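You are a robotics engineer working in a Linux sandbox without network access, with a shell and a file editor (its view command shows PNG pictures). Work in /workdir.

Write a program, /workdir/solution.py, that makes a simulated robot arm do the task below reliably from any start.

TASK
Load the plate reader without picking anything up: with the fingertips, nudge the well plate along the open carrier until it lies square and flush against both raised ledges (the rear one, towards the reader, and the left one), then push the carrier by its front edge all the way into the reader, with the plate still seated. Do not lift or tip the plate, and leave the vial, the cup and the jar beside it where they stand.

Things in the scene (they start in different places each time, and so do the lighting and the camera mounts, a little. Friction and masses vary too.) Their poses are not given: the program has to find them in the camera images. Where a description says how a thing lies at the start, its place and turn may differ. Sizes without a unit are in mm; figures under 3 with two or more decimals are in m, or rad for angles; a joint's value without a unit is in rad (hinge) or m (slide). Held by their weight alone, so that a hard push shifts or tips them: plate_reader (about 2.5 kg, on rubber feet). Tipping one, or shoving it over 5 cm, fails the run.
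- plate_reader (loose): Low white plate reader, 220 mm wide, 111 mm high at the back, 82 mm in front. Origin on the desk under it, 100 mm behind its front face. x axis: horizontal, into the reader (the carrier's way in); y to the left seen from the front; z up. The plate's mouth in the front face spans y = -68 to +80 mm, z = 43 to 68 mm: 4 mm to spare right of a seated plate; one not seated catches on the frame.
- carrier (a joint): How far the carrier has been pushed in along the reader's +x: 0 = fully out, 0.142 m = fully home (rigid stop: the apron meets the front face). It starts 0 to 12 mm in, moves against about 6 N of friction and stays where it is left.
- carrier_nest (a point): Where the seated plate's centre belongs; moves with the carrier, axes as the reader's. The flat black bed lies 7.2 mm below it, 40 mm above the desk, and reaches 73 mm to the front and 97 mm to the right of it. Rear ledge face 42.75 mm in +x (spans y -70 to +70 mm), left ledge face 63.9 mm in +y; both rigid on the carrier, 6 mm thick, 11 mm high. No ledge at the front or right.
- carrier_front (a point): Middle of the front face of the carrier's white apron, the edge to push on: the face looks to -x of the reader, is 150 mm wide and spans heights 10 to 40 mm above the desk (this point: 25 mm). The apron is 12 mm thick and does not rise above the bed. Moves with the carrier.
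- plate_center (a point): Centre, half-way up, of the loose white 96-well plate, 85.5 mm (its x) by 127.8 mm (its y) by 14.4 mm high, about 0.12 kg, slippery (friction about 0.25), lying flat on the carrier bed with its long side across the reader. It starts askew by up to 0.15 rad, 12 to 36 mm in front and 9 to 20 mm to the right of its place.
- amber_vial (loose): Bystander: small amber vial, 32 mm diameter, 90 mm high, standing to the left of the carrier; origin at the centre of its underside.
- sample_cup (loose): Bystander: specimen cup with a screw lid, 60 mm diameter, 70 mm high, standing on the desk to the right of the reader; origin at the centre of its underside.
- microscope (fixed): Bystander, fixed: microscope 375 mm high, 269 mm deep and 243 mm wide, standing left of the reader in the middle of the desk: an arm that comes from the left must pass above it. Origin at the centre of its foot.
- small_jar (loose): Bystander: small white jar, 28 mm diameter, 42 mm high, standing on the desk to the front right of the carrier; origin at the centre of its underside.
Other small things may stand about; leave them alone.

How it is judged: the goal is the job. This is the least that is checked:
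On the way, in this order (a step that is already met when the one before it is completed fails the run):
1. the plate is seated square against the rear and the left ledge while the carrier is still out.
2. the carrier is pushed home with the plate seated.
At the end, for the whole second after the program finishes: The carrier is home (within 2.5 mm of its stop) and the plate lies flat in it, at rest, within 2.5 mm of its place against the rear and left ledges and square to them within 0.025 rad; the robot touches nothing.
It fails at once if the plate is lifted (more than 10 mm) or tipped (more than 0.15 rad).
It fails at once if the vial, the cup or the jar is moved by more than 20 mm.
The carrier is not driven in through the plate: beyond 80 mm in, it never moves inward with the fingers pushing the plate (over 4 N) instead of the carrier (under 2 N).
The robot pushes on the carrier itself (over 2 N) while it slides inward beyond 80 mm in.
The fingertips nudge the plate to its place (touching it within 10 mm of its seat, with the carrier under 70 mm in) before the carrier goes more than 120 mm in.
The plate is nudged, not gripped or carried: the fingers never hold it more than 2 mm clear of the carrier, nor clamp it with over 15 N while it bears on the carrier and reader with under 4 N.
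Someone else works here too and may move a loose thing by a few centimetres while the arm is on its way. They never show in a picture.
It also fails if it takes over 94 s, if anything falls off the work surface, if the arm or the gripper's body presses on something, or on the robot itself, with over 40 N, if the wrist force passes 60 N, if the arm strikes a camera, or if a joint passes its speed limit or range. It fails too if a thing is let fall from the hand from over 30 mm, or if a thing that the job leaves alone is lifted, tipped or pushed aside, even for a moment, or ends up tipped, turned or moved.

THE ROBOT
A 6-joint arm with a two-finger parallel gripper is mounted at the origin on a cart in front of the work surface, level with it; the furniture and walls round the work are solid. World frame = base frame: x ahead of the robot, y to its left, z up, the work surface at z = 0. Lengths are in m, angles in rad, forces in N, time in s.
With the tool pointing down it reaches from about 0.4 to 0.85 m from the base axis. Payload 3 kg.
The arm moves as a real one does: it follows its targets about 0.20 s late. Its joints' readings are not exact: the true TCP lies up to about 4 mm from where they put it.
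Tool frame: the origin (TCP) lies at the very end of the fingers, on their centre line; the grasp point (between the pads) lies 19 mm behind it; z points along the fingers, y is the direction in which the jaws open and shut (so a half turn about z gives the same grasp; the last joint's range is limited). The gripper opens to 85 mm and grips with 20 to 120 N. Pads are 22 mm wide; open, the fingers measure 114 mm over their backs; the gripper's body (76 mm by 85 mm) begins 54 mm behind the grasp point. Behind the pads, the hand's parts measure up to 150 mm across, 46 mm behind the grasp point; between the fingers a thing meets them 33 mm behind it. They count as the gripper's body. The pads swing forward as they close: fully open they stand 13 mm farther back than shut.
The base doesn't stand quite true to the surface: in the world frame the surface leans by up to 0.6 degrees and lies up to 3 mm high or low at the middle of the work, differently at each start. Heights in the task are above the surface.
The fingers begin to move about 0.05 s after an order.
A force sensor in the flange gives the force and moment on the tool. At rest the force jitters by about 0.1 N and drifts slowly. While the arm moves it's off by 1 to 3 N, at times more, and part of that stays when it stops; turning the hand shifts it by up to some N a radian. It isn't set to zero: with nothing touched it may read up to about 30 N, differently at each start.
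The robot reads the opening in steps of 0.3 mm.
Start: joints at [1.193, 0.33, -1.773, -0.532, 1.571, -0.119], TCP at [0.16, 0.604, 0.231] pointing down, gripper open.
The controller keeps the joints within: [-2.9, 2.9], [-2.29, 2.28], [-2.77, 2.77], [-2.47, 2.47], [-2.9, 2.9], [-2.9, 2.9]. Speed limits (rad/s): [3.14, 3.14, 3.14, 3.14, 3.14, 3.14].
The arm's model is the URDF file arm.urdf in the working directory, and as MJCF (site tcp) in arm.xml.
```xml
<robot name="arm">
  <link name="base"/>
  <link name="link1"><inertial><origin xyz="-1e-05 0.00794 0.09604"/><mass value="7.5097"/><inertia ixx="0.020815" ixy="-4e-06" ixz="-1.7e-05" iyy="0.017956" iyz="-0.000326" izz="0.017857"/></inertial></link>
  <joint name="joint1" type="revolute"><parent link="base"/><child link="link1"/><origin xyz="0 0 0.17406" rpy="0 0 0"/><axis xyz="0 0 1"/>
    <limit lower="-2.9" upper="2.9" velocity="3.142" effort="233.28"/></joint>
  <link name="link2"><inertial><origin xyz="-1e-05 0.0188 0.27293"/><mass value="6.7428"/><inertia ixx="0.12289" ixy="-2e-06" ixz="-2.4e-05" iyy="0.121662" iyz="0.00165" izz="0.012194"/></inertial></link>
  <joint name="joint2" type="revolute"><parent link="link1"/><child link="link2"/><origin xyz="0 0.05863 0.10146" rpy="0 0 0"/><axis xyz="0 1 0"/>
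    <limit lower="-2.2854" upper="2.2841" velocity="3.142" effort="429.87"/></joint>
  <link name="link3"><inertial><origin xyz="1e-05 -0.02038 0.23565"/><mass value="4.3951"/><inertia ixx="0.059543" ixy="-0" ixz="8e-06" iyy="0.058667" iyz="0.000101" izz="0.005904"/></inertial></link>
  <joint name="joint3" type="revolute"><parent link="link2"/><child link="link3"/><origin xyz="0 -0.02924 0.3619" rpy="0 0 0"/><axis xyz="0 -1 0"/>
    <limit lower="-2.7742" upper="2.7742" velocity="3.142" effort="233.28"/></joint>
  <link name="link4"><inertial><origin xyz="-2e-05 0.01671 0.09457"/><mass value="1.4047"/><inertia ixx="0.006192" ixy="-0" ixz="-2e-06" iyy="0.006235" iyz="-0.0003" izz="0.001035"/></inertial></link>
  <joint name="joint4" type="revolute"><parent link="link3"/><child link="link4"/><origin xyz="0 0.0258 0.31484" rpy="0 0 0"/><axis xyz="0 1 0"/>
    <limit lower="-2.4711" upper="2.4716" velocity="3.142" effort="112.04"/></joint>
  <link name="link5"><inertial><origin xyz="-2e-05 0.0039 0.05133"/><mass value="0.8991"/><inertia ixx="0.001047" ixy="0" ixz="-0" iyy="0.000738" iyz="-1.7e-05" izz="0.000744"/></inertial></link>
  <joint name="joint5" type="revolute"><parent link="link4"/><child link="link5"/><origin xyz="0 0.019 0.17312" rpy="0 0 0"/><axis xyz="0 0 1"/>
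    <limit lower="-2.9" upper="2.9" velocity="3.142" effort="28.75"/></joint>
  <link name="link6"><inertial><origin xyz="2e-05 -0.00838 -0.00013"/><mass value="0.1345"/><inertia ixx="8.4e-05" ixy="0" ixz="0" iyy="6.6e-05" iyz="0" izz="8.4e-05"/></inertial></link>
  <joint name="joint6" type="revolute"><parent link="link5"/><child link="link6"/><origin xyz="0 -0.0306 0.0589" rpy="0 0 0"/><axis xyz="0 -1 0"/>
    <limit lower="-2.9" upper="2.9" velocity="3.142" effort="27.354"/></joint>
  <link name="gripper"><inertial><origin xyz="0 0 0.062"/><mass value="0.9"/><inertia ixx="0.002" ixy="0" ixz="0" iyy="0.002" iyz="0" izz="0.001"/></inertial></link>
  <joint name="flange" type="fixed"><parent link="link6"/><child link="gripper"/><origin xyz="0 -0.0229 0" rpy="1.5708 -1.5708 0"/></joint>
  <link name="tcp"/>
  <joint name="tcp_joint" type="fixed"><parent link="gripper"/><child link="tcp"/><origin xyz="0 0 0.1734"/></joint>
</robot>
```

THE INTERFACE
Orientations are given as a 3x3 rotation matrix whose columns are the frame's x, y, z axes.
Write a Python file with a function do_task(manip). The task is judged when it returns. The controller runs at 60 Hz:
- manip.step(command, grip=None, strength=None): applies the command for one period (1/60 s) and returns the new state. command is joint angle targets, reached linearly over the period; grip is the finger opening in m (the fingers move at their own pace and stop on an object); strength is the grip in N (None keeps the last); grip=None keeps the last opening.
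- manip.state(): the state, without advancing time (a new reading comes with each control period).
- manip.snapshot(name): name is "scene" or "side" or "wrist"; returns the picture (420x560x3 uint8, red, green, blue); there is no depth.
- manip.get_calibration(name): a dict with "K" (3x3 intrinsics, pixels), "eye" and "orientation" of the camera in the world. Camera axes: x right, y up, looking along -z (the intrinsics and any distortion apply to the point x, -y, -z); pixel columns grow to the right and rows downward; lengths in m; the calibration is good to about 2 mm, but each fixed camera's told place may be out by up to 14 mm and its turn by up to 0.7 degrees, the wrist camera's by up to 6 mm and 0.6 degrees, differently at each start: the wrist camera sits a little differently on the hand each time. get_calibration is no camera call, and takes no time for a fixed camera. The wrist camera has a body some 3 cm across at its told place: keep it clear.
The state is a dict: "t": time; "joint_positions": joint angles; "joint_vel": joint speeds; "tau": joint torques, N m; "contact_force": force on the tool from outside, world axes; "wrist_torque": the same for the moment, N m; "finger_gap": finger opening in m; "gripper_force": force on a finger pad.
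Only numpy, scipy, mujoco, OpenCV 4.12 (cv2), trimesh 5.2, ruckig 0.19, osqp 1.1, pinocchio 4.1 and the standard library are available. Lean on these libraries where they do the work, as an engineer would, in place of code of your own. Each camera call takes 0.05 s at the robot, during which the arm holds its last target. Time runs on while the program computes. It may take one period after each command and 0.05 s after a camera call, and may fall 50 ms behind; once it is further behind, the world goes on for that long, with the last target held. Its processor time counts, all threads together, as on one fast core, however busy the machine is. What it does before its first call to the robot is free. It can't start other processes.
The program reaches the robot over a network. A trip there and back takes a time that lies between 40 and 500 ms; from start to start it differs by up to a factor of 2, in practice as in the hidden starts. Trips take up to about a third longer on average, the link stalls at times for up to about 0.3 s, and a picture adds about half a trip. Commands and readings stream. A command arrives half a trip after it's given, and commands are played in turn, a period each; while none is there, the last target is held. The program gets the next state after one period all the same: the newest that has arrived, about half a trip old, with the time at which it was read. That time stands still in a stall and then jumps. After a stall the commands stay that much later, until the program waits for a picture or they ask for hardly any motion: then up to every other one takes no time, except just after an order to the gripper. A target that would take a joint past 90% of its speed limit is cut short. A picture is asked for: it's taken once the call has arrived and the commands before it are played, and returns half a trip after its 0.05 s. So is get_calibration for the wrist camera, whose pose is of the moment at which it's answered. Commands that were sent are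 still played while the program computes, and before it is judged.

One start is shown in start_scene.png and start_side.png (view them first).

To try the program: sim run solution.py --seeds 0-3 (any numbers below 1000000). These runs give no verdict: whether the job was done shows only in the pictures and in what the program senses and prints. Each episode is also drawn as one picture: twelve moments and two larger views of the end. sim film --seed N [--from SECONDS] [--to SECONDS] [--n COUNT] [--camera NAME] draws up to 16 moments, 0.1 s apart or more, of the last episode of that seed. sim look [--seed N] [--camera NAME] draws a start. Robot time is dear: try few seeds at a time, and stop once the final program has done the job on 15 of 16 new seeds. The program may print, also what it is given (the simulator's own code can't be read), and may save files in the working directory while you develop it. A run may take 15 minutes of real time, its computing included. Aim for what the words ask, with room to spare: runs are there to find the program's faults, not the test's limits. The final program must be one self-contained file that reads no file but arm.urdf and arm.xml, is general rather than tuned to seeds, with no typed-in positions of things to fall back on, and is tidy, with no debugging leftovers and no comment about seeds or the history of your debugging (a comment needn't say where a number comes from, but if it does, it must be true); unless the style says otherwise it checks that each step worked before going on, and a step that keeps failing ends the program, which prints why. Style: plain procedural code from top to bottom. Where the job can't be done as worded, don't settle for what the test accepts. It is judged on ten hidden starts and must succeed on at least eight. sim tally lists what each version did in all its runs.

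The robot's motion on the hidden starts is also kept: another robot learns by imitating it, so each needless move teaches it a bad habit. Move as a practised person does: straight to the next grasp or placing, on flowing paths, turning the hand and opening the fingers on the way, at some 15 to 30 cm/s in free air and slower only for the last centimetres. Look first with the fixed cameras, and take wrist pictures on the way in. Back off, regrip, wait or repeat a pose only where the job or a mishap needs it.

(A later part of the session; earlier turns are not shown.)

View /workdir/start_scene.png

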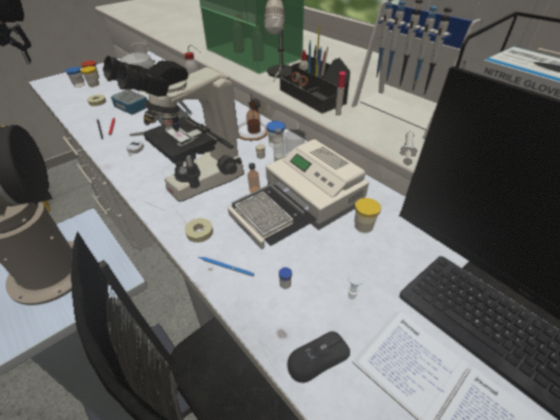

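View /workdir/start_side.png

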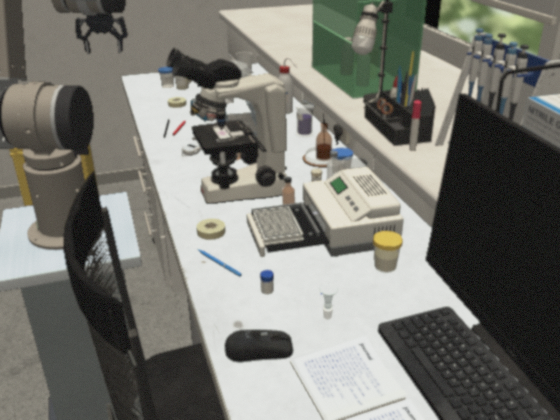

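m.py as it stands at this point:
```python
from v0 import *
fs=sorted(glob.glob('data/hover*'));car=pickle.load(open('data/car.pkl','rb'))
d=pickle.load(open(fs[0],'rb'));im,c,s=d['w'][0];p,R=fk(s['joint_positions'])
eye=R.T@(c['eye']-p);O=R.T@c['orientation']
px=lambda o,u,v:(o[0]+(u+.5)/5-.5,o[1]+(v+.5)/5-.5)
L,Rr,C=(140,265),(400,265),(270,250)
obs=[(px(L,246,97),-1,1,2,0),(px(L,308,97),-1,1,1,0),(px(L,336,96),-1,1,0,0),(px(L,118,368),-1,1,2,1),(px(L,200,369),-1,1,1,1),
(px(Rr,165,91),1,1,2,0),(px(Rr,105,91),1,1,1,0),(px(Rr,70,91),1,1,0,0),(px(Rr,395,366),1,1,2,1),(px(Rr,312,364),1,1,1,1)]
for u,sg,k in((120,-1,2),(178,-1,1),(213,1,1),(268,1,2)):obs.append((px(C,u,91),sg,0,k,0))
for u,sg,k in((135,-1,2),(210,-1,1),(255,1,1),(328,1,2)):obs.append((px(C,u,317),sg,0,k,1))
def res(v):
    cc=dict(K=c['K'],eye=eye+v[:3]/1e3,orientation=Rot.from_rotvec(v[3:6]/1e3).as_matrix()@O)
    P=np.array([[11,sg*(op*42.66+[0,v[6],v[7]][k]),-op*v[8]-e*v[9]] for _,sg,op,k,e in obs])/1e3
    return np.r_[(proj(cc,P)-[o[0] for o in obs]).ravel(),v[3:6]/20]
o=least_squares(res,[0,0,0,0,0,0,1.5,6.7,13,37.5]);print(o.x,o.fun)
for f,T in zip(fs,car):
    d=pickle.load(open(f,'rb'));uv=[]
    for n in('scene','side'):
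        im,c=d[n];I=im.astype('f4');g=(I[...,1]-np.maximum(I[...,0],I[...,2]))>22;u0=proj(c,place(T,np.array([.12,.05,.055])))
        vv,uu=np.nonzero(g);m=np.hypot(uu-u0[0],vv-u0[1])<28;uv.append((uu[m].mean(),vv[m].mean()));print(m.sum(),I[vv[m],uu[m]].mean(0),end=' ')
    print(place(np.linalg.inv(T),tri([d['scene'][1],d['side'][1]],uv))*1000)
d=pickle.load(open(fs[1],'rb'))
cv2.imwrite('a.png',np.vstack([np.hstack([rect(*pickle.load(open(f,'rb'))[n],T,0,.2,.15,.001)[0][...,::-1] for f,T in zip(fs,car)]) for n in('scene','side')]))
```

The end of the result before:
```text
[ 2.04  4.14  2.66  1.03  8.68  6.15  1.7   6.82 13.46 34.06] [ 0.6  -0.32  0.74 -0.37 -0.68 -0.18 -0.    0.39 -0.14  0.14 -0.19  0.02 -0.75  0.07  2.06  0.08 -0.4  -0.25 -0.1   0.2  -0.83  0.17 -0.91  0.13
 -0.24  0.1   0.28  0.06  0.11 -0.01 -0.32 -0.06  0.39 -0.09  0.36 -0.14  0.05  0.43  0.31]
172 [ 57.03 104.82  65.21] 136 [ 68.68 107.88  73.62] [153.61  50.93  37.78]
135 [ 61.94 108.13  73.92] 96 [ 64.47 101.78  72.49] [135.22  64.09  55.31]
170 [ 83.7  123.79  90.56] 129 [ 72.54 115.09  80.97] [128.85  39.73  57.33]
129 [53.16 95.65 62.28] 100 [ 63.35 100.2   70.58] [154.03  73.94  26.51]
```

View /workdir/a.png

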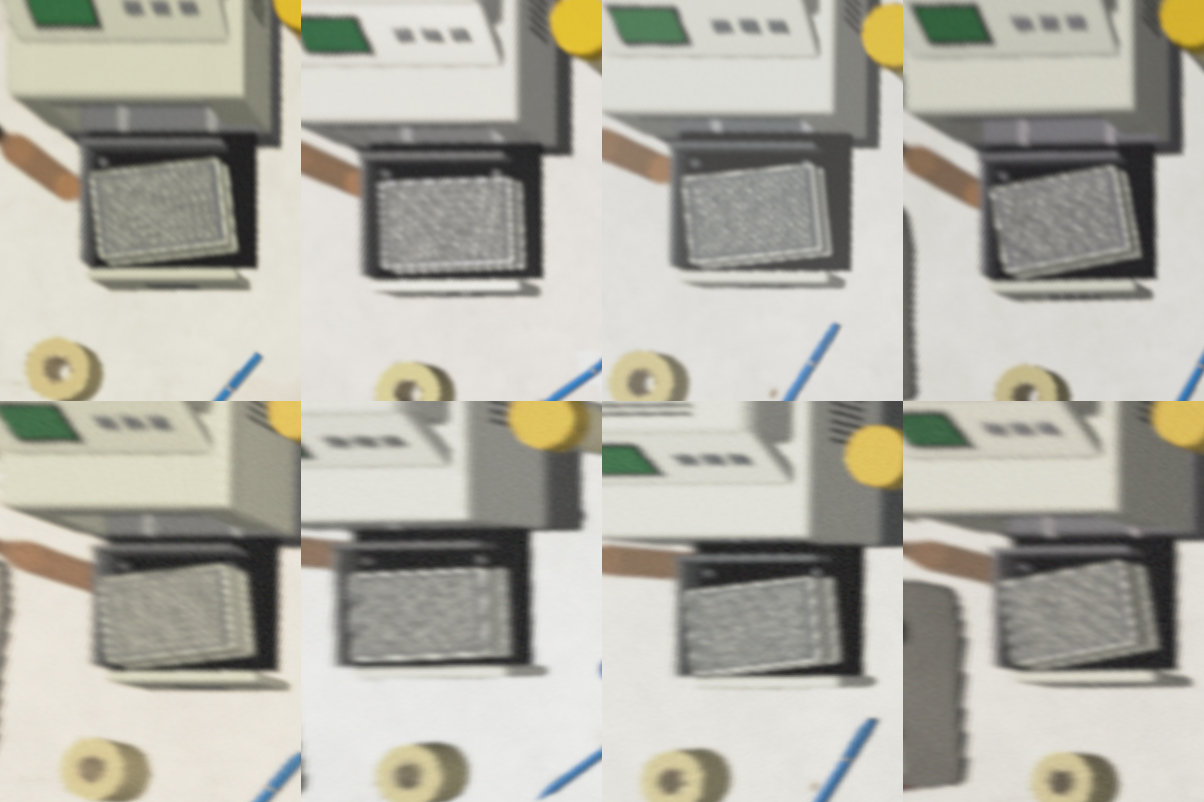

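```bash
cd /workdir; cat > solution.py <<'E'
"""Seat a well plate on a plate reader's carrier with the shut fingertips, then push the carrier home.

The carrier frame has the reader's axes and its origin on the bed, under the nest; the plate frame
has its origin under the plate's centre. Frames are 4x4 matrices. A hand pose is (x, y, z, yaw, lean)
in the world: the TCP, the heading of the tool's x axis, and how far the wrist leans that way.
"""
import cv2
import mujoco
import numpy as np
from scipy.ndimage import gaussian_filter1d
from scipy.optimize import least_squares
from scipy.spatial.transform import Rotation

cv2.setNumThreads(1)
MODEL = mujoco.MjModel.from_xml_path("arm.xml")
DATA = mujoco.MjData(MODEL)
RATE = 60

# Plate, carrier and reader.
PLATE_X, PLATE_Y, PLATE_TOP = 0.04275, 0.0639, 0.0144
WELL_PITCH, WELL_RADIUS = 0.009, 0.0036
WELLS = np.array([[(i - 3.5) * WELL_PITCH, (j - 5.5) * WELL_PITCH, PLATE_TOP]
                  for i in range(8) for j in range(12)])
BED_HEIGHT, BED_FRONT, BED_RIGHT, BED_LEFT = 0.040, -0.073, -0.097, 0.070
APRON_FRONT, STROKE, MOST_IN_AT_START = -0.085, 0.142, 0.012
DISPLAY = (0.138, 0.055, 0.053)
MICROSCOPE_TOP = 0.375

# Fingers, in the tool frame.
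PAD_HALF_WIDTH, PAD_LENGTH, PAD_RUBBER, PAD_THICKNESS = 0.011, 0.034, 0.0017, 0.0068
PAD_SETBACK = 0.0134

# Leaning the wrist towards the reader keeps the arm's joint 4 clear of the chair at the desk.
PLATE_LEAN, APRON_LEAN = 0.2, 0.3
NUDGE_Z, APRON_Z, OVER_PLATE_Z = 0.0065, -0.011, 0.027
FAST, NEAR, NUDGE, CREEP = 0.30, 0.15, 0.04, 0.004


# ---------------------------------------------------------------- geometry

def frame(x=0.0, y=0.0, z=0.0, yaw=0.0, pitch=0.0, roll=0.0):
    T = np.eye(4)
    T[:3, :3] = Rotation.from_euler("ZYX", [yaw, pitch, roll]).as_matrix()
    T[:3, 3] = x, y, z
    return T


def place(T, points):
    return np.asarray(points) @ T[:3, :3].T + T[:3, 3]


def heading(T):
    return np.arctan2(T[1, 0], T[0, 0])


def offset(base, T):
    """(x, y, yaw) of frame T in frame base."""
    rel = np.linalg.inv(base) @ T
    return np.array([rel[0, 3], rel[1, 3], heading(rel)])


def tool_frame(q):
    DATA.qpos[:] = q
    mujoco.mj_kinematics(MODEL, DATA)
    T = np.eye(4)
    T[:3, :3], T[:3, 3] = DATA.site_xmat[0].reshape(3, 3), DATA.site_xpos[0]
    return T


def solve_joints(pose, q):
    goal = frame(*pose, np.pi)
    jac = np.zeros((6, 6))
    for _ in range(20):
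        T = tool_frame(q)
        error = np.r_[goal[:3, 3] - T[:3, 3], Rotation.from_matrix(goal[:3, :3] @ T[:3, :3].T).as_rotvec()]
        if np.abs(error).max() < 1e-5 and np.all(np.abs(q) < MODEL.jnt_range[:, 1]):
            return q
        mujoco.mj_comPos(MODEL, DATA)
        mujoco.mj_jacSite(MODEL, DATA, jac[:3], jac[3:], 0)
        q = q + np.linalg.solve(jac, error)
    raise RuntimeError(f"the hand cannot reach {np.round(pose, 3)}")


def hand_pose(carrier, x, y, z, lean):
    """The hand pose for a TCP place given in the carrier frame."""
    return np.r_[place(carrier, [x, y, z]), heading(carrier), lean]


# ---------------------------------------------------------------- vision

def camera_matrix(calibration):
    """The 3x4 projection from world points to pixels."""
    R = np.diag([1.0, -1.0, -1.0]) @ calibration["orientation"].T
    return calibration["K"] @ np.c_[R, -R @ calibration["eye"]]


def project(camera, points):
    p = np.asarray(points) @ camera[:, :3].T + camera[:, 3]
    return p[..., :2] / p[..., 2:]


def grey(image):
    return cv2.cvtColor(image.astype(np.float32), cv2.COLOR_RGB2GRAY)


def plan_view(image, camera, T, reach, step):
    """The image laid out on the xy plane of T: rows along x, columns along y, T in the middle."""
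    nx, ny = round(reach[0] / step), round(reach[1] / step)
    grid = np.array([[0, step, -nx * step], [step, 0, -ny * step], [0, 0, 0], [0, 0, 1]])
    return cv2.warpPerspective(image, camera @ T @ grid, (2 * ny + 1, 2 * nx + 1),
                               flags=cv2.INTER_LINEAR | cv2.WARP_INVERSE_MAP)


def match(view, template):
    """Correlation with an odd-sized template centred on each pixel of the view."""
    rows, cols = template.shape[0] // 2, template.shape[1] // 2
    return np.pad(cv2.matchTemplate(view, template, cv2.TM_CCOEFF_NORMED), ((rows, rows), (cols, cols)))


def peak(score):
    """The highest score and its place, to a fraction of a pixel, counted from the middle."""
    i, j = np.unravel_index(np.argmax(score[1:-1, 1:-1]), np.subtract(score.shape, 2))
    spot = np.array([i + 1, j + 1]) - (np.array(score.shape) - 1) / 2
    for axis, (a, b, c) in enumerate((score[i:i + 3, j + 1], score[i + 1, j:j + 3])):
        spot[axis] += np.clip(0.5 * (c - a) / max(2 * b - a - c, 1e-9), -1, 1)
    return score[i + 1, j + 1], spot


def search_carrier(image, camera, around, reach, yaws, step, need_display):
    """Rough carrier frame from its look: a grey plate on a black bed over a pale desk."""
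    x, y = np.meshgrid(np.arange(-round(0.1 / step), round(0.1 / step) + 1) * step - 0.045,
                       np.arange(-round(0.12 / step), round(0.12 / step) + 1) * step - 0.012, indexing="ij")
    template = np.ones(x.shape, np.float32)
    template[(x > BED_FRONT) & (y > BED_RIGHT) & (y < BED_LEFT)] = 0.15
    template[(abs(x + 0.023) < PLATE_X) & (abs(y + 0.014) < PLATE_Y)] = 0.55
    rows = int(0.035 / step) // 2 * 2
    template, middle = template[rows:], frame(-0.045 + rows * step / 2, -0.012)
    colour = image.astype(np.float32)
    green = (colour[..., 1] > 1.2 * np.maximum(colour[..., 0], colour[..., 2]) + 5).astype(np.float32)
    shade, best = grey(image), (-1.0, None)
    for yaw in yaws:
        T = around @ frame(yaw=yaw)
        score = match(plan_view(shade, camera, T @ middle, reach, step), template)
        if need_display:
            score *= cv2.blur(plan_view(green, camera, T @ frame(*DISPLAY), reach, step), (13, 13)) > 0.05
        value, spot = peak(score)
        if value > best[0]:
            best = value, T @ frame(*spot * step)
    return best[1] if best[0] > 0.55 else None


def fit_plate(image, camera, around, reach):
    """The plate frame from its grid of wells, or None."""
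    step, shade = 0.0005, grey(image)
    radius = np.hypot(*np.mgrid[-9:10, -9:10]) * step
    ring = np.exp(-((radius - WELL_RADIUS) / 0.0006) ** 2).astype(np.float32)
    top = frame(z=PLATE_TOP)

    # Lay the whole grid over a map of rings; a place in view without a ring counts against it.
    size = (reach + 0.05, reach + 0.07)
    rings = cv2.dilate(match(plan_view(shade, camera, around @ top, size, step), ring), np.ones((5, 5)))
    in_view = cv2.erode(plan_view(np.ones_like(shade), camera, around @ top, size, step), np.ones((15, 15)))
    votes = ((rings - 0.45) * in_view)[::2, ::2]
    rows, cols = votes.shape
    pitch, best = round(WELL_PITCH / (2 * step)), (-np.inf, None)
    for yaw in np.arange(-0.4, 0.4, 0.02):
        turn = cv2.getRotationMatrix2D(((cols - 1) / 2, (rows - 1) / 2), -np.degrees(yaw), 1)
        turned = cv2.warpAffine(votes, turn, (cols, rows))
        turned = sum(turned[i * pitch:rows - (7 - i) * pitch] for i in range(8))
        value, spot = peak(sum(turned[:, j * pitch:cols - (11 - j) * pitch] for j in range(12)))
        if value > best[0]:
            best = value, around @ frame(yaw=yaw) @ frame(*spot * 2 * step)
    plate = best[1]

    # Centre each well and fit all six degrees of freedom.
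    for _ in range(2):
        rings = match(plan_view(shade, camera, plate @ top, (0.045, 0.063), step), ring)
        wells, pixels = [], []
        for well in WELLS:
            i, j = np.round(well[:2] / step).astype(int) + np.array(rings.shape) // 2
            value, spot = peak(rings[i - 6:i + 7, j - 6:j + 7])
            if value > 0.6:
                wells.append(well)
                pixels.append(project(camera @ plate, well + np.r_[spot * step, 0]))
        if len(wells) < 30:
            return None
        fit = least_squares(lambda v: (project(camera @ plate @ frame(*v), wells) - pixels).ravel(),
                            np.zeros(6), loss="cauchy", f_scale=0.3, x_scale=[0.001] * 3 + [0.01] * 3)
        plate = plate @ frame(*fit.x)
    return plate if np.median(np.abs(fit.fun)) < 0.4 and plate[2, 2] > np.cos(0.06) else None


def edge_points(shade, camera, start, end, to_bright, reach, darkness):
    """Where dark turns to bright near a line: points on the line, and the edge's distance from them."""
    points = np.linspace(start, end, 40)
    across = np.arange(-reach - 0.002, reach + 0.002, 0.0001)
    pixels = project(camera, points[:, None] + across[:, None] * to_bright).astype(np.float32)
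    profile = cv2.remap(shade, pixels[..., 0], pixels[..., 1], cv2.INTER_CUBIC, borderValue=np.nan)
    slope = gaussian_filter1d(profile, 5, axis=1, order=1)
    at, line = 20 + np.argmax(slope[:, 20:-20], axis=1), np.arange(len(points))
    good = np.isfinite(profile).all(axis=1) & (profile[line, at - 15] < darkness * profile[line, at + 15])
    return points[good], across[at[good]]


def fit_carrier(image, camera, plate, guess):
    """The carrier frame, in the plane that the plate lies on, from the bed's and rear ledge's edges."""
    edges = [((-0.068, BED_RIGHT, 0), (0.040, BED_RIGHT, 0), (0, -1, 0), 0.45),
             ((BED_FRONT, -0.093, 0), (BED_FRONT, 0.058, 0), (-1, 0, 0), 0.45),
             ((PLATE_X, -0.065, 0.008), (PLATE_X, 0.058, 0.008), (1, 0, 0), 0.75),
             ((PLATE_X + 0.006, -0.065, 0.008), (PLATE_X + 0.006, 0.058, 0.008), (-1, 0, 0), 0.75)]
    shade = grey(image)
    x, y, yaw = offset(plate, guess)
    carrier = plate @ frame(x, y, 0, yaw)
    for reach in (0.006, 0.003, 0.0015):
        rows, gaps = [], []
        for start, end, normal, darkness in edges:
            points, found = edge_points(shade, camera @ carrier, start, end, normal, reach, darkness)
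            rows += [(normal[0], normal[1], p[0] * normal[1] - p[1] * normal[0]) for p in points]
            gaps += list(found)
        if len(gaps) < 25:
            return None
        rows = np.array(rows)
        fit = least_squares(lambda v: 1000 * (rows @ v - gaps), np.zeros(3), loss="soft_l1", f_scale=0.1,
                            x_scale=[0.001, 0.001, 0.01])
        carrier = carrier @ frame(fit.x[0], fit.x[1], 0, fit.x[2])
    agreeing = np.abs(rows[np.abs(fit.fun) < 0.7, :2]).sum(axis=0)
    return carrier if agreeing.min() >= 10 else None


def fit_mount(image, camera, gap):
    """How far the wrist camera's picture puts the open pads from where they are, in the tool frame."""
    shade, shift, zoom = grey(image), np.zeros(3), 4
    x, tip, root = PAD_HALF_WIDTH, -PAD_SETBACK, -PAD_SETBACK - PAD_LENGTH
    rubber, back = gap / 2 + PAD_RUBBER, gap / 2 + PAD_THICKNESS
    faces = [([(x, rubber, tip), (-0.004, gap / 2, tip), (0, gap / 2, root), (0.006, rubber, root),
               (x, rubber, root)], 20),
             ([(x, rubber, tip), (x, back, tip), (x, back, root), (x, rubber, root)], 70),
             ([(x, rubber, root), (x, back - 0.001, root), (0.008, rubber + 0.002, root),
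               (0.008, rubber, root)], 150)]
    for reach in (24, 4):
        corners, pixels = [], []
        for side in (1, -1):
            outlines = [project(camera, np.multiply(face, (1, side, 1)) + shift) for face, _ in faces]
            low = np.floor(np.vstack(outlines).min(axis=0)).astype(int)
            cols, rows = np.ceil(np.vstack(outlines).max(axis=0)).astype(int) - low + 1
            drawing = np.zeros((rows * zoom, cols * zoom), np.uint8)
            for outline, (_, tone) in zip(outlines, faces):
                cv2.fillPoly(drawing, [np.round(((outline - low + 0.5) * zoom - 0.5) * 16).astype(np.int32)],
                             tone, shift=4)
            blocks = drawing.reshape(rows, zoom, cols, zoom)
            window = shade[low[1] - reach:low[1] + rows + reach, low[0] - reach:low[0] + cols + reach]
            score = cv2.matchTemplate(window, blocks.mean(axis=(1, 3)).astype(np.float32), cv2.TM_CCOEFF_NORMED,
                                      mask=(blocks.min(axis=(1, 3)) > 0).astype(np.uint8))
            value, spot = peak(np.nan_to_num(score, posinf=0.0))
            if value < 0.7:
                return None
            corners.append(np.array([x, side * rubber, root]))
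            pixels.append(project(camera, corners[-1] + shift) + spot[::-1])
        shift = least_squares(lambda v: (project(camera, corners + v) - pixels).ravel(), shift, x_scale=0.001).x
    return shift if np.linalg.norm(shift) < 0.012 else None
E
cat > t.py <<'E'
import pickle,glob,time,sys
from solution import *
np.set_printoptions(precision=2,suppress=True,linewidth=170)
fs=sorted(glob.glob('data/hover*'));car=pickle.load(open('data/car.pkl','rb'))
for f,T0 in zip(fs,car):
    d=pickle.load(open(f,'rb'));t=time.time()
    for n in('side','scene'):
        C=search_carrier(d[n][0],camera_matrix(d[n][1]),frame(.55,0,.04),(.45,.7),np.arange(-.7,.71,.07),.004,True);print(n,offset(T0,C)*1e3,time.time()-t);t=time.time()
    im,c,s=d['w'][0];cam=camera_matrix(c);tool=tool_frame(s['joint_positions'])
    sh=fit_mount(im,cam@tool,s['finger_gap']);print('mount',sh*1e3,time.time()-t);t=time.time()
    C=search_carrier(im,cam,C,(.17,.2),np.arange(-.24,.25,.03),.002,False);print('w',offset(T0,C)*1e3,time.time()-t);t=time.time()
    P=fit_plate(im,cam,C@frame(-.023,-.014),.05);print('plate',offset(T0,P)*1e3,time.time()-t);t=time.time()
    C=fit_carrier(im,cam,P,C);print('car',offset(T0,C)*1e3,offset(C,P)*1e3,time.time()-t);t=time.time()
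    im,c,s=d['w'][1];cam=camera_matrix(c);tool=tool_frame(s['joint_positions'])
    P2=fit_plate(im,cam,P,.02);C2=fit_carrier(im,cam,P2,C);print('2:',offset(P,P2)*1e3,1e3*(P2-P)[2,3],None if C2 is None else offset(C2,P2)*1e3,time.time()-t)
    print('tip',project(cam@tool,np.array([[.011,-.0068,0],[.011,.0068,0]])+sh).ravel())
    g=grey(im);u=project(cam@tool,np.array([.011,0,0])+sh).astype(int);print(' meas row',u[1]-8+.5+np.argmin(np.diff(g[u[1]-8:u[1]+8,u[0]-10:u[0]+10].mean(1))),'cols',u[0]-25+.5+np.argmin(np.diff(g[u[1]+3,u[0]-25:u[0]+25])),u[0]-25+.5+np.argmax(np.diff(g[u[1]+3,u[0]-25:u[0]+25])))
E
python t.py
```

```text
side [  4.4  -25.7  -53.93] 0.1051781177520752
scene [ 4.05 -5.28 16.07] 0.09028244018554688
mount [-2.65 -3.48 -3.81] 0.08206510543823242
w [-2.25 -0.55 16.07] 0.151611328125
plate [-23.04 -11.79 114.6 ] 0.07866263389587402
car [-0.22 -0.02  0.59] [-22.82 -11.75 114.01] 0.014680147171020508
2: [ 0.96 -0.08 -0.83] 1.3237776429098 [-23.15 -11.72 114.46] 0.06598663330078125
tip [293.94 267.65 324.65 267.68]
 meas row 267.5 cols 293.5 323.5
side [ 5.8  18.6  54.21] 0.09276318550109863
scene [ -7.8    9.34 -15.79] 0.09262800216674805
mount [-4.9   1.29 -2.09] 0.07870268821716309
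w [-1.81 -0.53 14.21] 0.1497969627380371
plate [-23.12 -18.59  32.06] 0.06746745109558105
car [-0.41 -0.05 -0.54] [-22.7  -18.56  32.6 ] 0.013920068740844727
2: [-0.04  0.32  0.89] 1.8101954744876234 [-22.79 -18.5   32.98] 0.07042098045349121
tip [303.45 269.99 333.72 269.99]
 meas row 270.5 cols 303.5 333.5
side [-3.08 -6.3  -2.77] 0.09470367431640625
scene [ 2.07  4.31 -2.77] 0.09086942672729492
mount [-3.59  2.54 -4.33] 0.07833409309387207
w [-2.97 -1.14 27.23] 0.1485426425933838
plate [-23.25 -14.16 112.4 ] 0.06618690490722656
car [-0.34 -0.05  0.  ] [-22.9  -14.11 112.39] 0.014160633087158203
2: [ 0.71 -0.8  -3.01] 1.1361843441565975 [-22.96 -14.24 109.97] 0.06879758834838867
tip [307.17 269.95 337.93 269.97]
 meas row 270.5 cols 306.5 337.5
side [  3.22 -22.03 -16.62] 0.0903921127319336
scene [ -7.33  -1.44 -16.62] 0.08997249603271484
mount [-0.03  0.79 -4.69] 0.07665610313415527
w [-1.73 -0.49 13.39] 0.14538860321044922
plate [-20.61 -15.5  170.59] 0.07000017166137695
car [-0.4   0.01  1.18] [-20.23 -15.48 169.41] 0.01597762107849121
2: [ 0.96 -0.98 -1.19] 0.030655063618323375 [-20.53 -15.57 169.37] 0.06801033020019531
tip [302.97 262.89 334.05 262.89]
 meas row 263.5 cols 302.5 333.5
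```

```bash
cd /workdir; cp solution.py vis.py; cat > mot.py <<'E'


# ---------------------------------------------------------------- motion

def sample_path(start, legs, blend):
    """One pose per period along legs of (pose, speed), with corners and speed changes blended."""
    poses = np.array([start] + [pose for pose, _ in legs])
    lengths = np.linalg.norm(np.diff(poses, axis=0) * [1, 1, 1, 0.1, 0.1], axis=1)
    times = np.r_[0, np.cumsum(lengths / [speed for _, speed in legs])]
    window = np.hanning(round(blend * RATE) + 2)[1:-1]
    ticks = np.arange(2 - len(window), times[-1] * RATE + len(window)) / RATE
    return np.column_stack([np.convolve(np.interp(ticks, times, values), window / window.sum(), "valid")
                            for values in poses.T])


def command(arm, pose, grip=None):
    arm["pose"], arm["q"] = pose, solve_joints(pose, arm["q"])
    return arm["manip"].step(arm["q"], grip)


def move(arm, legs, blend, grip=None):
    for pose in sample_path(arm["pose"], legs, blend):
        command(arm, pose, grip)


def hold(arm, seconds):
    for _ in range(round(seconds * RATE)):
        command(arm, arm["pose"])


def wrist_picture(arm):
    """A picture with the hand at rest, and the state that goes with it."""
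    hold(arm, 0.2)
    image = arm["manip"].snapshot("wrist")
    return image, arm["manip"].state()
E
cat > exp.py <<'E'
def guarded(arm,legs,blend,dirn,lim,label):
    f0=arm['manip'].state()['contact_force'];arm['manip'].mark(label)
    for pose in sample_path(arm["pose"], legs, blend):
        s=command(arm,pose)
        if -(s['contact_force']-f0)@dirn>lim: break
    hold(arm,.7);arm['manip'].mark('end')
def task(manip):
    q=manip.state()['joint_positions'];tool=tool_frame(q)
    arm=dict(manip=manip,q=q,pose=np.r_[tool[:3,3],heading(tool),0])
    mount=camera_matrix(manip.get_calibration('wrist'))@tool
    C=search_carrier(manip.snapshot('scene'),camera_matrix(manip.get_calibration('scene')),frame(.55,0,.04),(.45,.7),np.arange(-.7,.71,.07),.004,True)
    goal=hand_pose(C,-.048,-.025,.15,0);st=arm['pose'];a=st+.25*(goal-st);b=st+.9*(goal-st);a[2]=b[2]=.445
    move(arm,[(a,FAST),(b,FAST),(goal,FAST)],1.0)
    im,s=wrist_picture(arm);tool=tool_frame(s['joint_positions']);sh=fit_mount(im,mount,s['finger_gap']);mount=mount@frame(*sh);print('mount',sh*1e3)
    cam=mount@np.linalg.inv(tool);C0=C
    C=search_carrier(im,cam,C,(.17,.2),np.arange(-.24,.25,.03),.002,False);P=fit_plate(im,cam,C@frame(-.023,-.014),.05);C=fit_carrier(im,cam,P,C)
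    print('vs fixed',offset(C0,C)*1e3,'plate',offset(C,P)*1e3,'C',C[:3,3]*1e3)
    o=offset(C,P);xs=o[0]-PLATE_X-.013-.012
    move(arm,[(hand_pose(C,xs,o[1],OVER_PLATE_Z,PLATE_LEAN),NEAR)],.5,0.0)
    def look(P,l):
        im,s=wrist_picture(arm);tool=tool_frame(s['joint_positions']);cam=mount@np.linalg.inv(tool);P2=fit_plate(im,cam,P,.02)
        C2=None if P2 is None else fit_carrier(im,cam,P2,C)
        if P2 is not None: print(l,'tcp in plate',place(np.linalg.inv(P2),tool[:3,3])*1e3,'plate in C',offset(C,P2)*1e3,'in C2',None if C2 is None else offset(C2,P2)*1e3)
        return P2,C2
    P2,_=look(P,'look2');C=P2@np.linalg.inv(P)@C;manip.mark('C',C);H=lambda *a:hand_pose(C,*a)
    ex,ey,ez=C[:3,:3].T
    move(arm,[(H(xs,o[1],NUDGE_Z,.2),.08)],.3)
    guarded(arm,[(H(xs,o[1],-.001,.2),.003)],.2,-ez,4,'z')
    move(arm,[(H(xs,o[1],NUDGE_Z,.2),.04)],.3)
    x1=-PLATE_X-.0128
    guarded(arm,[(H(x1-.004,o[1],NUDGE_Z,.2),NUDGE),(H(x1+.003,o[1],NUDGE_Z,.2),CREEP)],.3,ex,12,'front')
    look(C@frame(0,o[1]),'front')
    ys=o[1]-PLATE_Y-.026;y1=-PLATE_Y-.0068
    move(arm,[(H(x1-.008,o[1],NUDGE_Z,.2),.06),(H(x1-.010,ys,NUDGE_Z,.2),NEAR),(H(0,ys,NUDGE_Z,.2),NEAR)],.3)
    guarded(arm,[(H(0,y1-.011,NUDGE_Z,.2),NUDGE),(H(0,y1+.003,NUDGE_Z,.2),.003)],.3,ey,7,'side')
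    look(C,'side')
    move(arm,[(H(0,y1-.016,NUDGE_Z,.2),.06),(H(-.01,y1-.016,OVER_PLATE_Z,.2),NEAR),(H(-.112,-.02,OVER_PLATE_Z,.2),NEAR)],.3)
    _,C=look(C,'look3');manip.mark('C',C)
    move(arm,[(H(-.112,-.0,APRON_Z,.3),.1)],.3)
    xh=APRON_FRONT-.011+STROKE
    guarded(arm,[(H(-.095,0,APRON_Z,.3),.025),(H(xh-.017,0,APRON_Z,-.1),.08),(H(xh+.003,0,APRON_Z,-.1),CREEP)],.4,ex,14,'home')
    move(arm,[(H(xh-.03,0,APRON_Z,-.1),.08),(H(xh-.05,0,.06,0),NEAR)],.4)
E
cat > wrap.py <<'E'

import pickle,time as _time
np.set_printoptions(precision=2,suppress=True,linewidth=170)
class _Log:
    def __init__(s,m): s.m=m;s.L=[]
    def step(s,q,grip=None,strength=None):
        st=s.m.step(q,grip,strength);s.L.append(('step',np.array(q),st));return st
    def state(s): return s.m.state()
    def mark(s,*a): s.L.append(('mark',)+a)
    def snapshot(s,n):
        im=s.m.snapshot(n);s.L.append(('pic',n,im,s.m.state()));return im
    def get_calibration(s,n):
        c=s.m.get_calibration(n);s.L.append(('cal',n,c,s.m.state()));return c
_task=globals().get('task') or do_task
def do_task(manip):
    l=_Log(manip)
    try: _task(l)
    finally:
        fn='data/run_%d.pkl'%int(_time.time()*1000);pickle.dump(l.L,open(fn,'wb'));print(fn)
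E
cat vis.py mot.py exp.py wrap.py > dev.py; sim run dev.py --seeds 0-1
```

```text
seed 0: stopped at 21.77 s: the program stopped with an error, or used up its computing time (21.77 s, 0.32 s of it while the program computed)
  peaks (forces smoothed over 0.04 s; joint_speed as a share of its limit): {'wrist_N': 30.33, 'joint_speed': 0.32}
  printed:
    Traceback (most recent call last):
      File "/workdir/dev.py", line 354, in do_task
        try: _task(l)
             ~~~~~^^^
      File "/workdir/dev.py", line 334, in task
        move(arm,[(H(-.112,-.0,APRON_Z,.3),.1)],.3)
                   ~^^^^^^^^^^^^^^^^^^^^^^
      File "/workdir/dev.py", line 320, in <lambda>
        P2,_=look(P,'look2');C=P2@np.linalg.inv(P)@C;manip.mark('C',C);H=lambda *a:hand_pose(C,*a)
                                                                                   ~~~~~~~~~^^^^^^
      File "/workdir/dev.py", line 86, in hand_pose
        return np.r_[place(carrier, [x, y, z]), heading(carrier), lean]
                     ~~~~~^^^^^^^^^^^^^^^^^^^^
      File "/workdir/dev.py", line 49, in place
        return np.asarray(points) @ T[:3, :3].T + T[:3, 3]
                                    ~^^^^^^^^
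    TypeError: 'NoneType' object is not subscriptable
    mount [-3.55  2.53 -4.6 ]
    vs fixed [ 0.98 -1.37  2.06] plate [-22.91 -13.94 111.25] C [ 456.01 -286.8    40.13]
    look2 tcp in plate [-66.5    8.17  27.17] plate in C [-23.59 -14.78 110.69] in C2 [-23.41 -14.02 112.58]
    front tcp in plate [-66.36   6.61   4.3 ] plate in C [ 10.48 -14.46 113.33] in C2 None
    side tcp in plate [-15.97 -77.98   4.18] plate in C [ 9.32 -8.82 95.41] in C2 [  9.53 -11.08 101.71]
    look3 tcp in plate [-120.22   -5.04   24.88] plate in C [ 7.52 -5.19 84.71] in C2 None
    data/run_1799217706577.pkl
seed 1: stopped at 21.64 s: the program stopped with an error, or used up its computing time (21.64 s, 0.34 s of it while the program computed)
  peaks (forces smoothed over 0.04 s; joint_speed as a share of its limit): {'wrist_N': 25.25, 'joint_speed': 0.32}
  printed:
    Traceback (most recent call last):
      File "/workdir/dev.py", line 354, in do_task
        try: _task(l)
             ~~~~~^^^
      File "/workdir/dev.py", line 334, in task
        move(arm,[(H(-.112,-.0,APRON_Z,.3),.1)],.3)
                   ~^^^^^^^^^^^^^^^^^^^^^^
      File "/workdir/dev.py", line 320, in <lambda>
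        P2,_=look(P,'look2');C=P2@np.linalg.inv(P)@C;manip.mark('C',C);H=lambda *a:hand_pose(C,*a)
                                                                                   ~~~~~~~~~^^^^^^
      File "/workdir/dev.py", line 86, in hand_pose
        return np.r_[place(carrier, [x, y, z]), heading(carrier), lean]
                     ~~~~~^^^^^^^^^^^^^^^^^^^^
      File "/workdir/dev.py", line 49, in place
        return np.asarray(points) @ T[:3, :3].T + T[:3, 3]
                                    ~^^^^^^^^
    TypeError: 'NoneType' object is not subscriptable
    mount [-2.71 -3.55 -4.05]
    vs fixed [ -1.19   1.24 -16.93] plate [-22.84 -11.55 113.52] C [ 481.23 -238.91   37.34]
    look2 tcp in plate [-66.72   7.51  26.83] plate in C [-23.37 -11.5  114.09] in C2 [-23.15 -11.72 114.37]
    front tcp in plate [-67.26   7.85   4.46] plate in C [ 11.56 -11.94 114.49] in C2 [ 10.28 -11.55 121.81]
    side tcp in plate [-18.9  -78.88   4.26] plate in C [12.2  -4.66 81.85] in C2 None
    look3 tcp in plate [-121.63   -4.86   25.2 ] plate in C [ 9.35 -5.05 81.29] in C2 None
    data/run_1799217709172.pkl
seed 0 drawn, picture: /workdir/pics/film_11_0.png
seed 1 drawn, picture: /workdir/pics/film_11_1.png
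2 run
```

View /workdir/pics/film_11_1.png

```bash
cd /workdir; cat > tr.py <<'E'
import sys,pickle,cv2
from vis import *
np.set_printoptions(precision=1,suppress=True,linewidth=170)
L=pickle.load(open(sys.argv[1],'rb'));on=0;k=0;want=sys.argv[2].split(',')
for e in L:
    if e[0]=='mark':
        if e[1]=='C':C=e[2]
        else: on=e[1] in want;k=0;f0=None;print(e[1])
    if e[0]=='step' and on:
        s=e[2];f0=s['contact_force'] if f0 is None else f0
        if k%6==0: print('%.2f'%s['t'],place(np.linalg.inv(C),tool_frame(e[1])[:3,3])*1e3,place(np.linalg.inv(C),tool_frame(s['joint_positions'])[:3,3])*1e3,(s['contact_force']-f0)@C[:3,:3])
        k+=1
ims=[e[2][...,::-1] for e in L if e[0]=='pic'];ims+=[ims[0]*0]*(-len(ims)%3)
cv2.imwrite('a.png',np.vstack([np.hstack(ims[i:i+3]) for i in range(0,len(ims),3)]))
E
python tr.py data/run_1799217709172.pkl z,front,side
```

View /workdir/a.png

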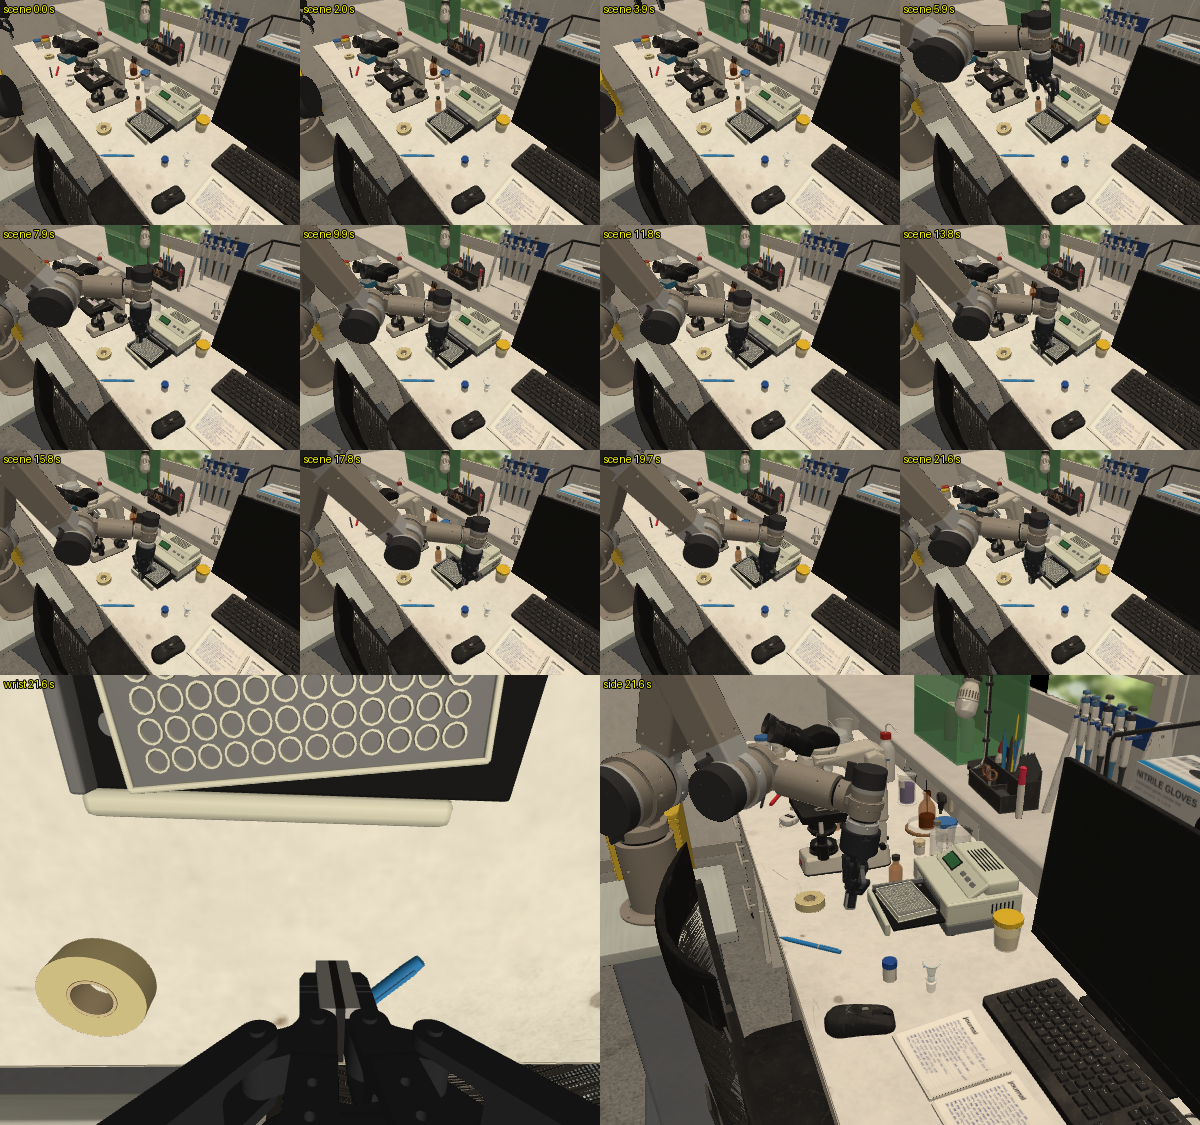

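```text
z
9.34 [-90.6 -11.6   6.5] [-90.2 -11.5  26.2] [0. 0. 0.]
9.43 [-90.6 -11.6   6.4] [-90.  -11.6  24.9] [ 0.1  0.1 -0.1]
9.53 [-90.6 -11.6   6.1] [-90.1 -11.5  20.8] [ 0.1  0.1 -0.1]
9.63 [-90.6 -11.6   5.8] [-90.2 -11.4  14.6] [ 0.2 -0.  -0.4]
9.72 [-90.6 -11.6   5.5] [-90.3 -11.2  10.5] [ 0.7 -0.2 -0.3]
9.81 [-90.6 -11.6   5.2] [-90.4 -11.2   8.4] [ 0.1 -0.3  0.1]
9.91 [-90.6 -11.6   4.9] [-90.4 -11.2   7.1] [-0.1 -0.2 -0.3]
10.01 [-90.6 -11.6   4.6] [-90.3 -11.2   6.5] [ 0.1 -0.1 -0.5]
10.08 [-90.6 -11.6   4.3] [-90.3 -11.2   6.2] [ 0.5 -0.2 -0.1]
10.24 [-90.6 -11.6   4. ] [-90.3 -11.3   5.7] [-0.2  1.2  3. ]
10.34 [-90.6 -11.6   3.9] [-90.3 -11.4   5.5] [-1.3  2.3  6. ]
10.43 [-90.6 -11.6   3.9] [-90.3 -11.4   5.2] [-2.4  2.1  7.2]
10.53 [-90.6 -11.6   3.9] [-90.3 -11.4   4.9] [-3.5  1.9  7. ]
10.54 [-90.6 -11.6   3.9] [-90.4 -11.4   4.8] [-3.4  1.8  7. ]
10.64 [-90.6 -11.6   3.9] [-90.4 -11.4   4.5] [-2.8  2.4  6.9]
10.81 [-90.6 -11.6   3.9] [-90.5 -11.4   4.1] [-3.8  2.1  7. ]
10.93 [-90.6 -11.6   3.9] [-90.5 -11.4   4. ] [-4.   1.9  7.1]
end
front
11.36 [-90.6 -11.6   6.5] [-90.5 -11.4   4. ] [0. 0. 0.]
11.41 [-90.1 -11.6   6.5] [-90.5 -11.4   4. ] [ 0.1 -0.1 -0.6]
11.54 [-87.5 -11.6   6.5] [-90.5 -11.4   4. ] [-0.2  0.1 -0.3]
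11.62 [-83.6 -11.6   6.5] [-90.5 -11.4   4. ] [-0.1 -0.1 -0.5]
11.72 [-79.6 -11.6   6.5] [-90.5 -11.4   4. ] [-0.1 -0.1 -0.2]
11.82 [-75.6 -11.6   6.5] [-90.5 -11.4   4. ] [ 0.  -0.2 -0.4]
11.93 [-71.6 -11.6   6.5] [-90.8 -11.1   3.7] [ 5.9 -3.7 -1.5]
12.04 [-67.6 -11.6   6.5] [-90.6 -11.1   3.5] [-1.8 -3.4  0.4]
12.15 [-63.6 -11.6   6.5] [-87.5 -11.4   4.7] [-2.6  1.3 -0.3]
12.24 [-60.4 -11.6   6.5] [-84.1 -11.6   5.3] [-2.8  3.3  0.9]
12.34 [-59.2 -11.6   6.5] [-80.6 -11.6   5.4] [-2.4  3.6  0.5]
12.44 [-58.8 -11.6   6.5] [-76.9 -11.7   5.4] [-2.8  4.   1.6]
12.55 [-58.4 -11.6   6.5] [-73.  -11.7   5.4] [-2.3  5.1  1.9]
12.66 [-58.  -11.6   6.5] [-69.7 -11.7   5.4] [-3.1  6.1  2.2]
12.72 [-57.6 -11.6   6.5] [-67.7 -11.8   5.4] [-3.3  4.8  2.1]
12.82 [-57.2 -11.6   6.5] [-65.4 -11.8   5.4] [-2.3  5.5  2. ]
12.93 [-56.8 -11.6   6.5] [-63.7 -11.8   5.5] [-1.9  5.3  2.3]
13.06 [-56.4 -11.6   6.5] [-62.6 -11.8   5.5] [-2.4  5.3  2.4]
13.15 [-56.  -11.6   6.5] [-62.1 -11.8   5.5] [-2.4  5.3  2.4]
13.26 [-55.6 -11.6   6.5] [-61.6 -11.8   5.5] [-2.3  5.7  2.4]
13.36 [-55.2 -11.6   6.5] [-61.2 -11.8   5.5] [-2.1  5.5  2.7]
13.46 [-54.8 -11.6   6.5] [-60.8 -11.8   5.5] [-1.9  5.7  2.8]
13.56 [-54.4 -11.6   6.5] [-60.3 -11.8   5.5] [-2.1  5.7  2.9]
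13.64 [-54.  -11.6   6.5] [-60.  -11.8   5.5] [-2.   5.7  2.5]
13.72 [-53.6 -11.6   6.5] [-59.7 -11.8   5.5] [-2.2  5.9  2.5]
13.82 [-53.2 -11.6   6.5] [-59.3 -11.8   5.5] [-2.   6.   2.2]
13.94 [-52.8 -11.6   6.5] [-58.8 -11.8   5.5] [-2.1  5.9  2.2]
14.06 [-52.6 -11.6   6.5] [-58.3 -11.8   5.5] [-2.   6.1  2.4]
14.15 [-52.6 -11.6   6.5] [-57.9 -11.8   5.5] [-2.   5.9  2.7]
14.25 [-52.6 -11.6   6.5] [-57.5 -11.8   5.5] [-2.1  6.1  3.1]
14.32 [-52.6 -11.6   6.5] [-57.3 -11.8   5.5] [-2.5  5.9  2.7]
14.37 [-52.6 -11.6   6.5] [-57.1 -11.8   5.5] [-2.5  6.   2.7]
14.55 [-52.6 -11.6   6.5] [-56.4 -11.8   5.5] [-2.4  6.1  2.7]
14.64 [-52.6 -11.6   6.5] [-56.3 -11.8   5.5] [-2.5  6.3  2.9]
14.76 [-52.6 -11.6   6.5] [-56.2 -11.8   5.5] [-2.3  6.5  2.7]
14.86 [-52.6 -11.6   6.5] [-56.2 -11.8   5.5] [-2.2  6.1  2.8]
end
side
17.10 [  -0.  -101.5    6.5] [-55.6 -96.2   6.5] [0. 0. 0.]
17.23 [  -0.  -100.9    6.5] [ -43.8 -103.8    6.5] [-0.  -0.5 -0.7]
17.28 [ -0.  -98.4   6.5] [ -36.5 -105.5    6.5] [ 0.8 -1.2  0.1]
17.43 [ -0.  -94.5   6.5] [ -19.  -107.3    6.6] [ 0.5 -1.  -0.3]
17.50 [ -0.  -90.5   6.5] [ -12.5 -107.3    6.6] [ 0.8 -1.  -0.2]
17.58 [ -0.  -86.5   6.5] [  -7.2 -105.8    6.5] [ 1.  -0.6  0.1]
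17.71 [ -0.  -83.    6.5] [  -3.1 -102.8    6.5] [ 0.4 -0.7 -0. ]
17.82 [ -0.  -81.5   6.5] [ -0.9 -99.6   6.5] [ 0.  -1.3  1.3]
17.91 [ -0.  -81.2   6.5] [  0.6 -97.4   6.5] [-0.2 -2.1  1.7]
18.02 [ -0.  -81.    6.5] [  0.7 -94.    5.7] [  1.5 -13.2  15.8]
18.11 [ -0.  -81.    6.5] [  0.5 -91.3   5.7] [ -0.2 -16.8  16. ]
18.21 [ -0.  -81.    6.5] [  0.1 -88.6   5.7] [ -5.1 -17.5  17.9]
18.32 [ -0.  -81.    6.5] [ -0.1 -86.6   5.7] [ -5.6 -17.6  18.2]
18.43 [ -0.  -81.    6.5] [ -0.1 -85.5   5.7] [ -6.1 -17.5  18.5]
18.52 [ -0.  -81.    6.5] [ -0.2 -85.1   5.7] [ -5.9 -17.6  18.5]
18.60 [ -0.  -81.    6.5] [ -0.2 -85.    5.7] [ -6.2 -17.6  18.2]
end
```

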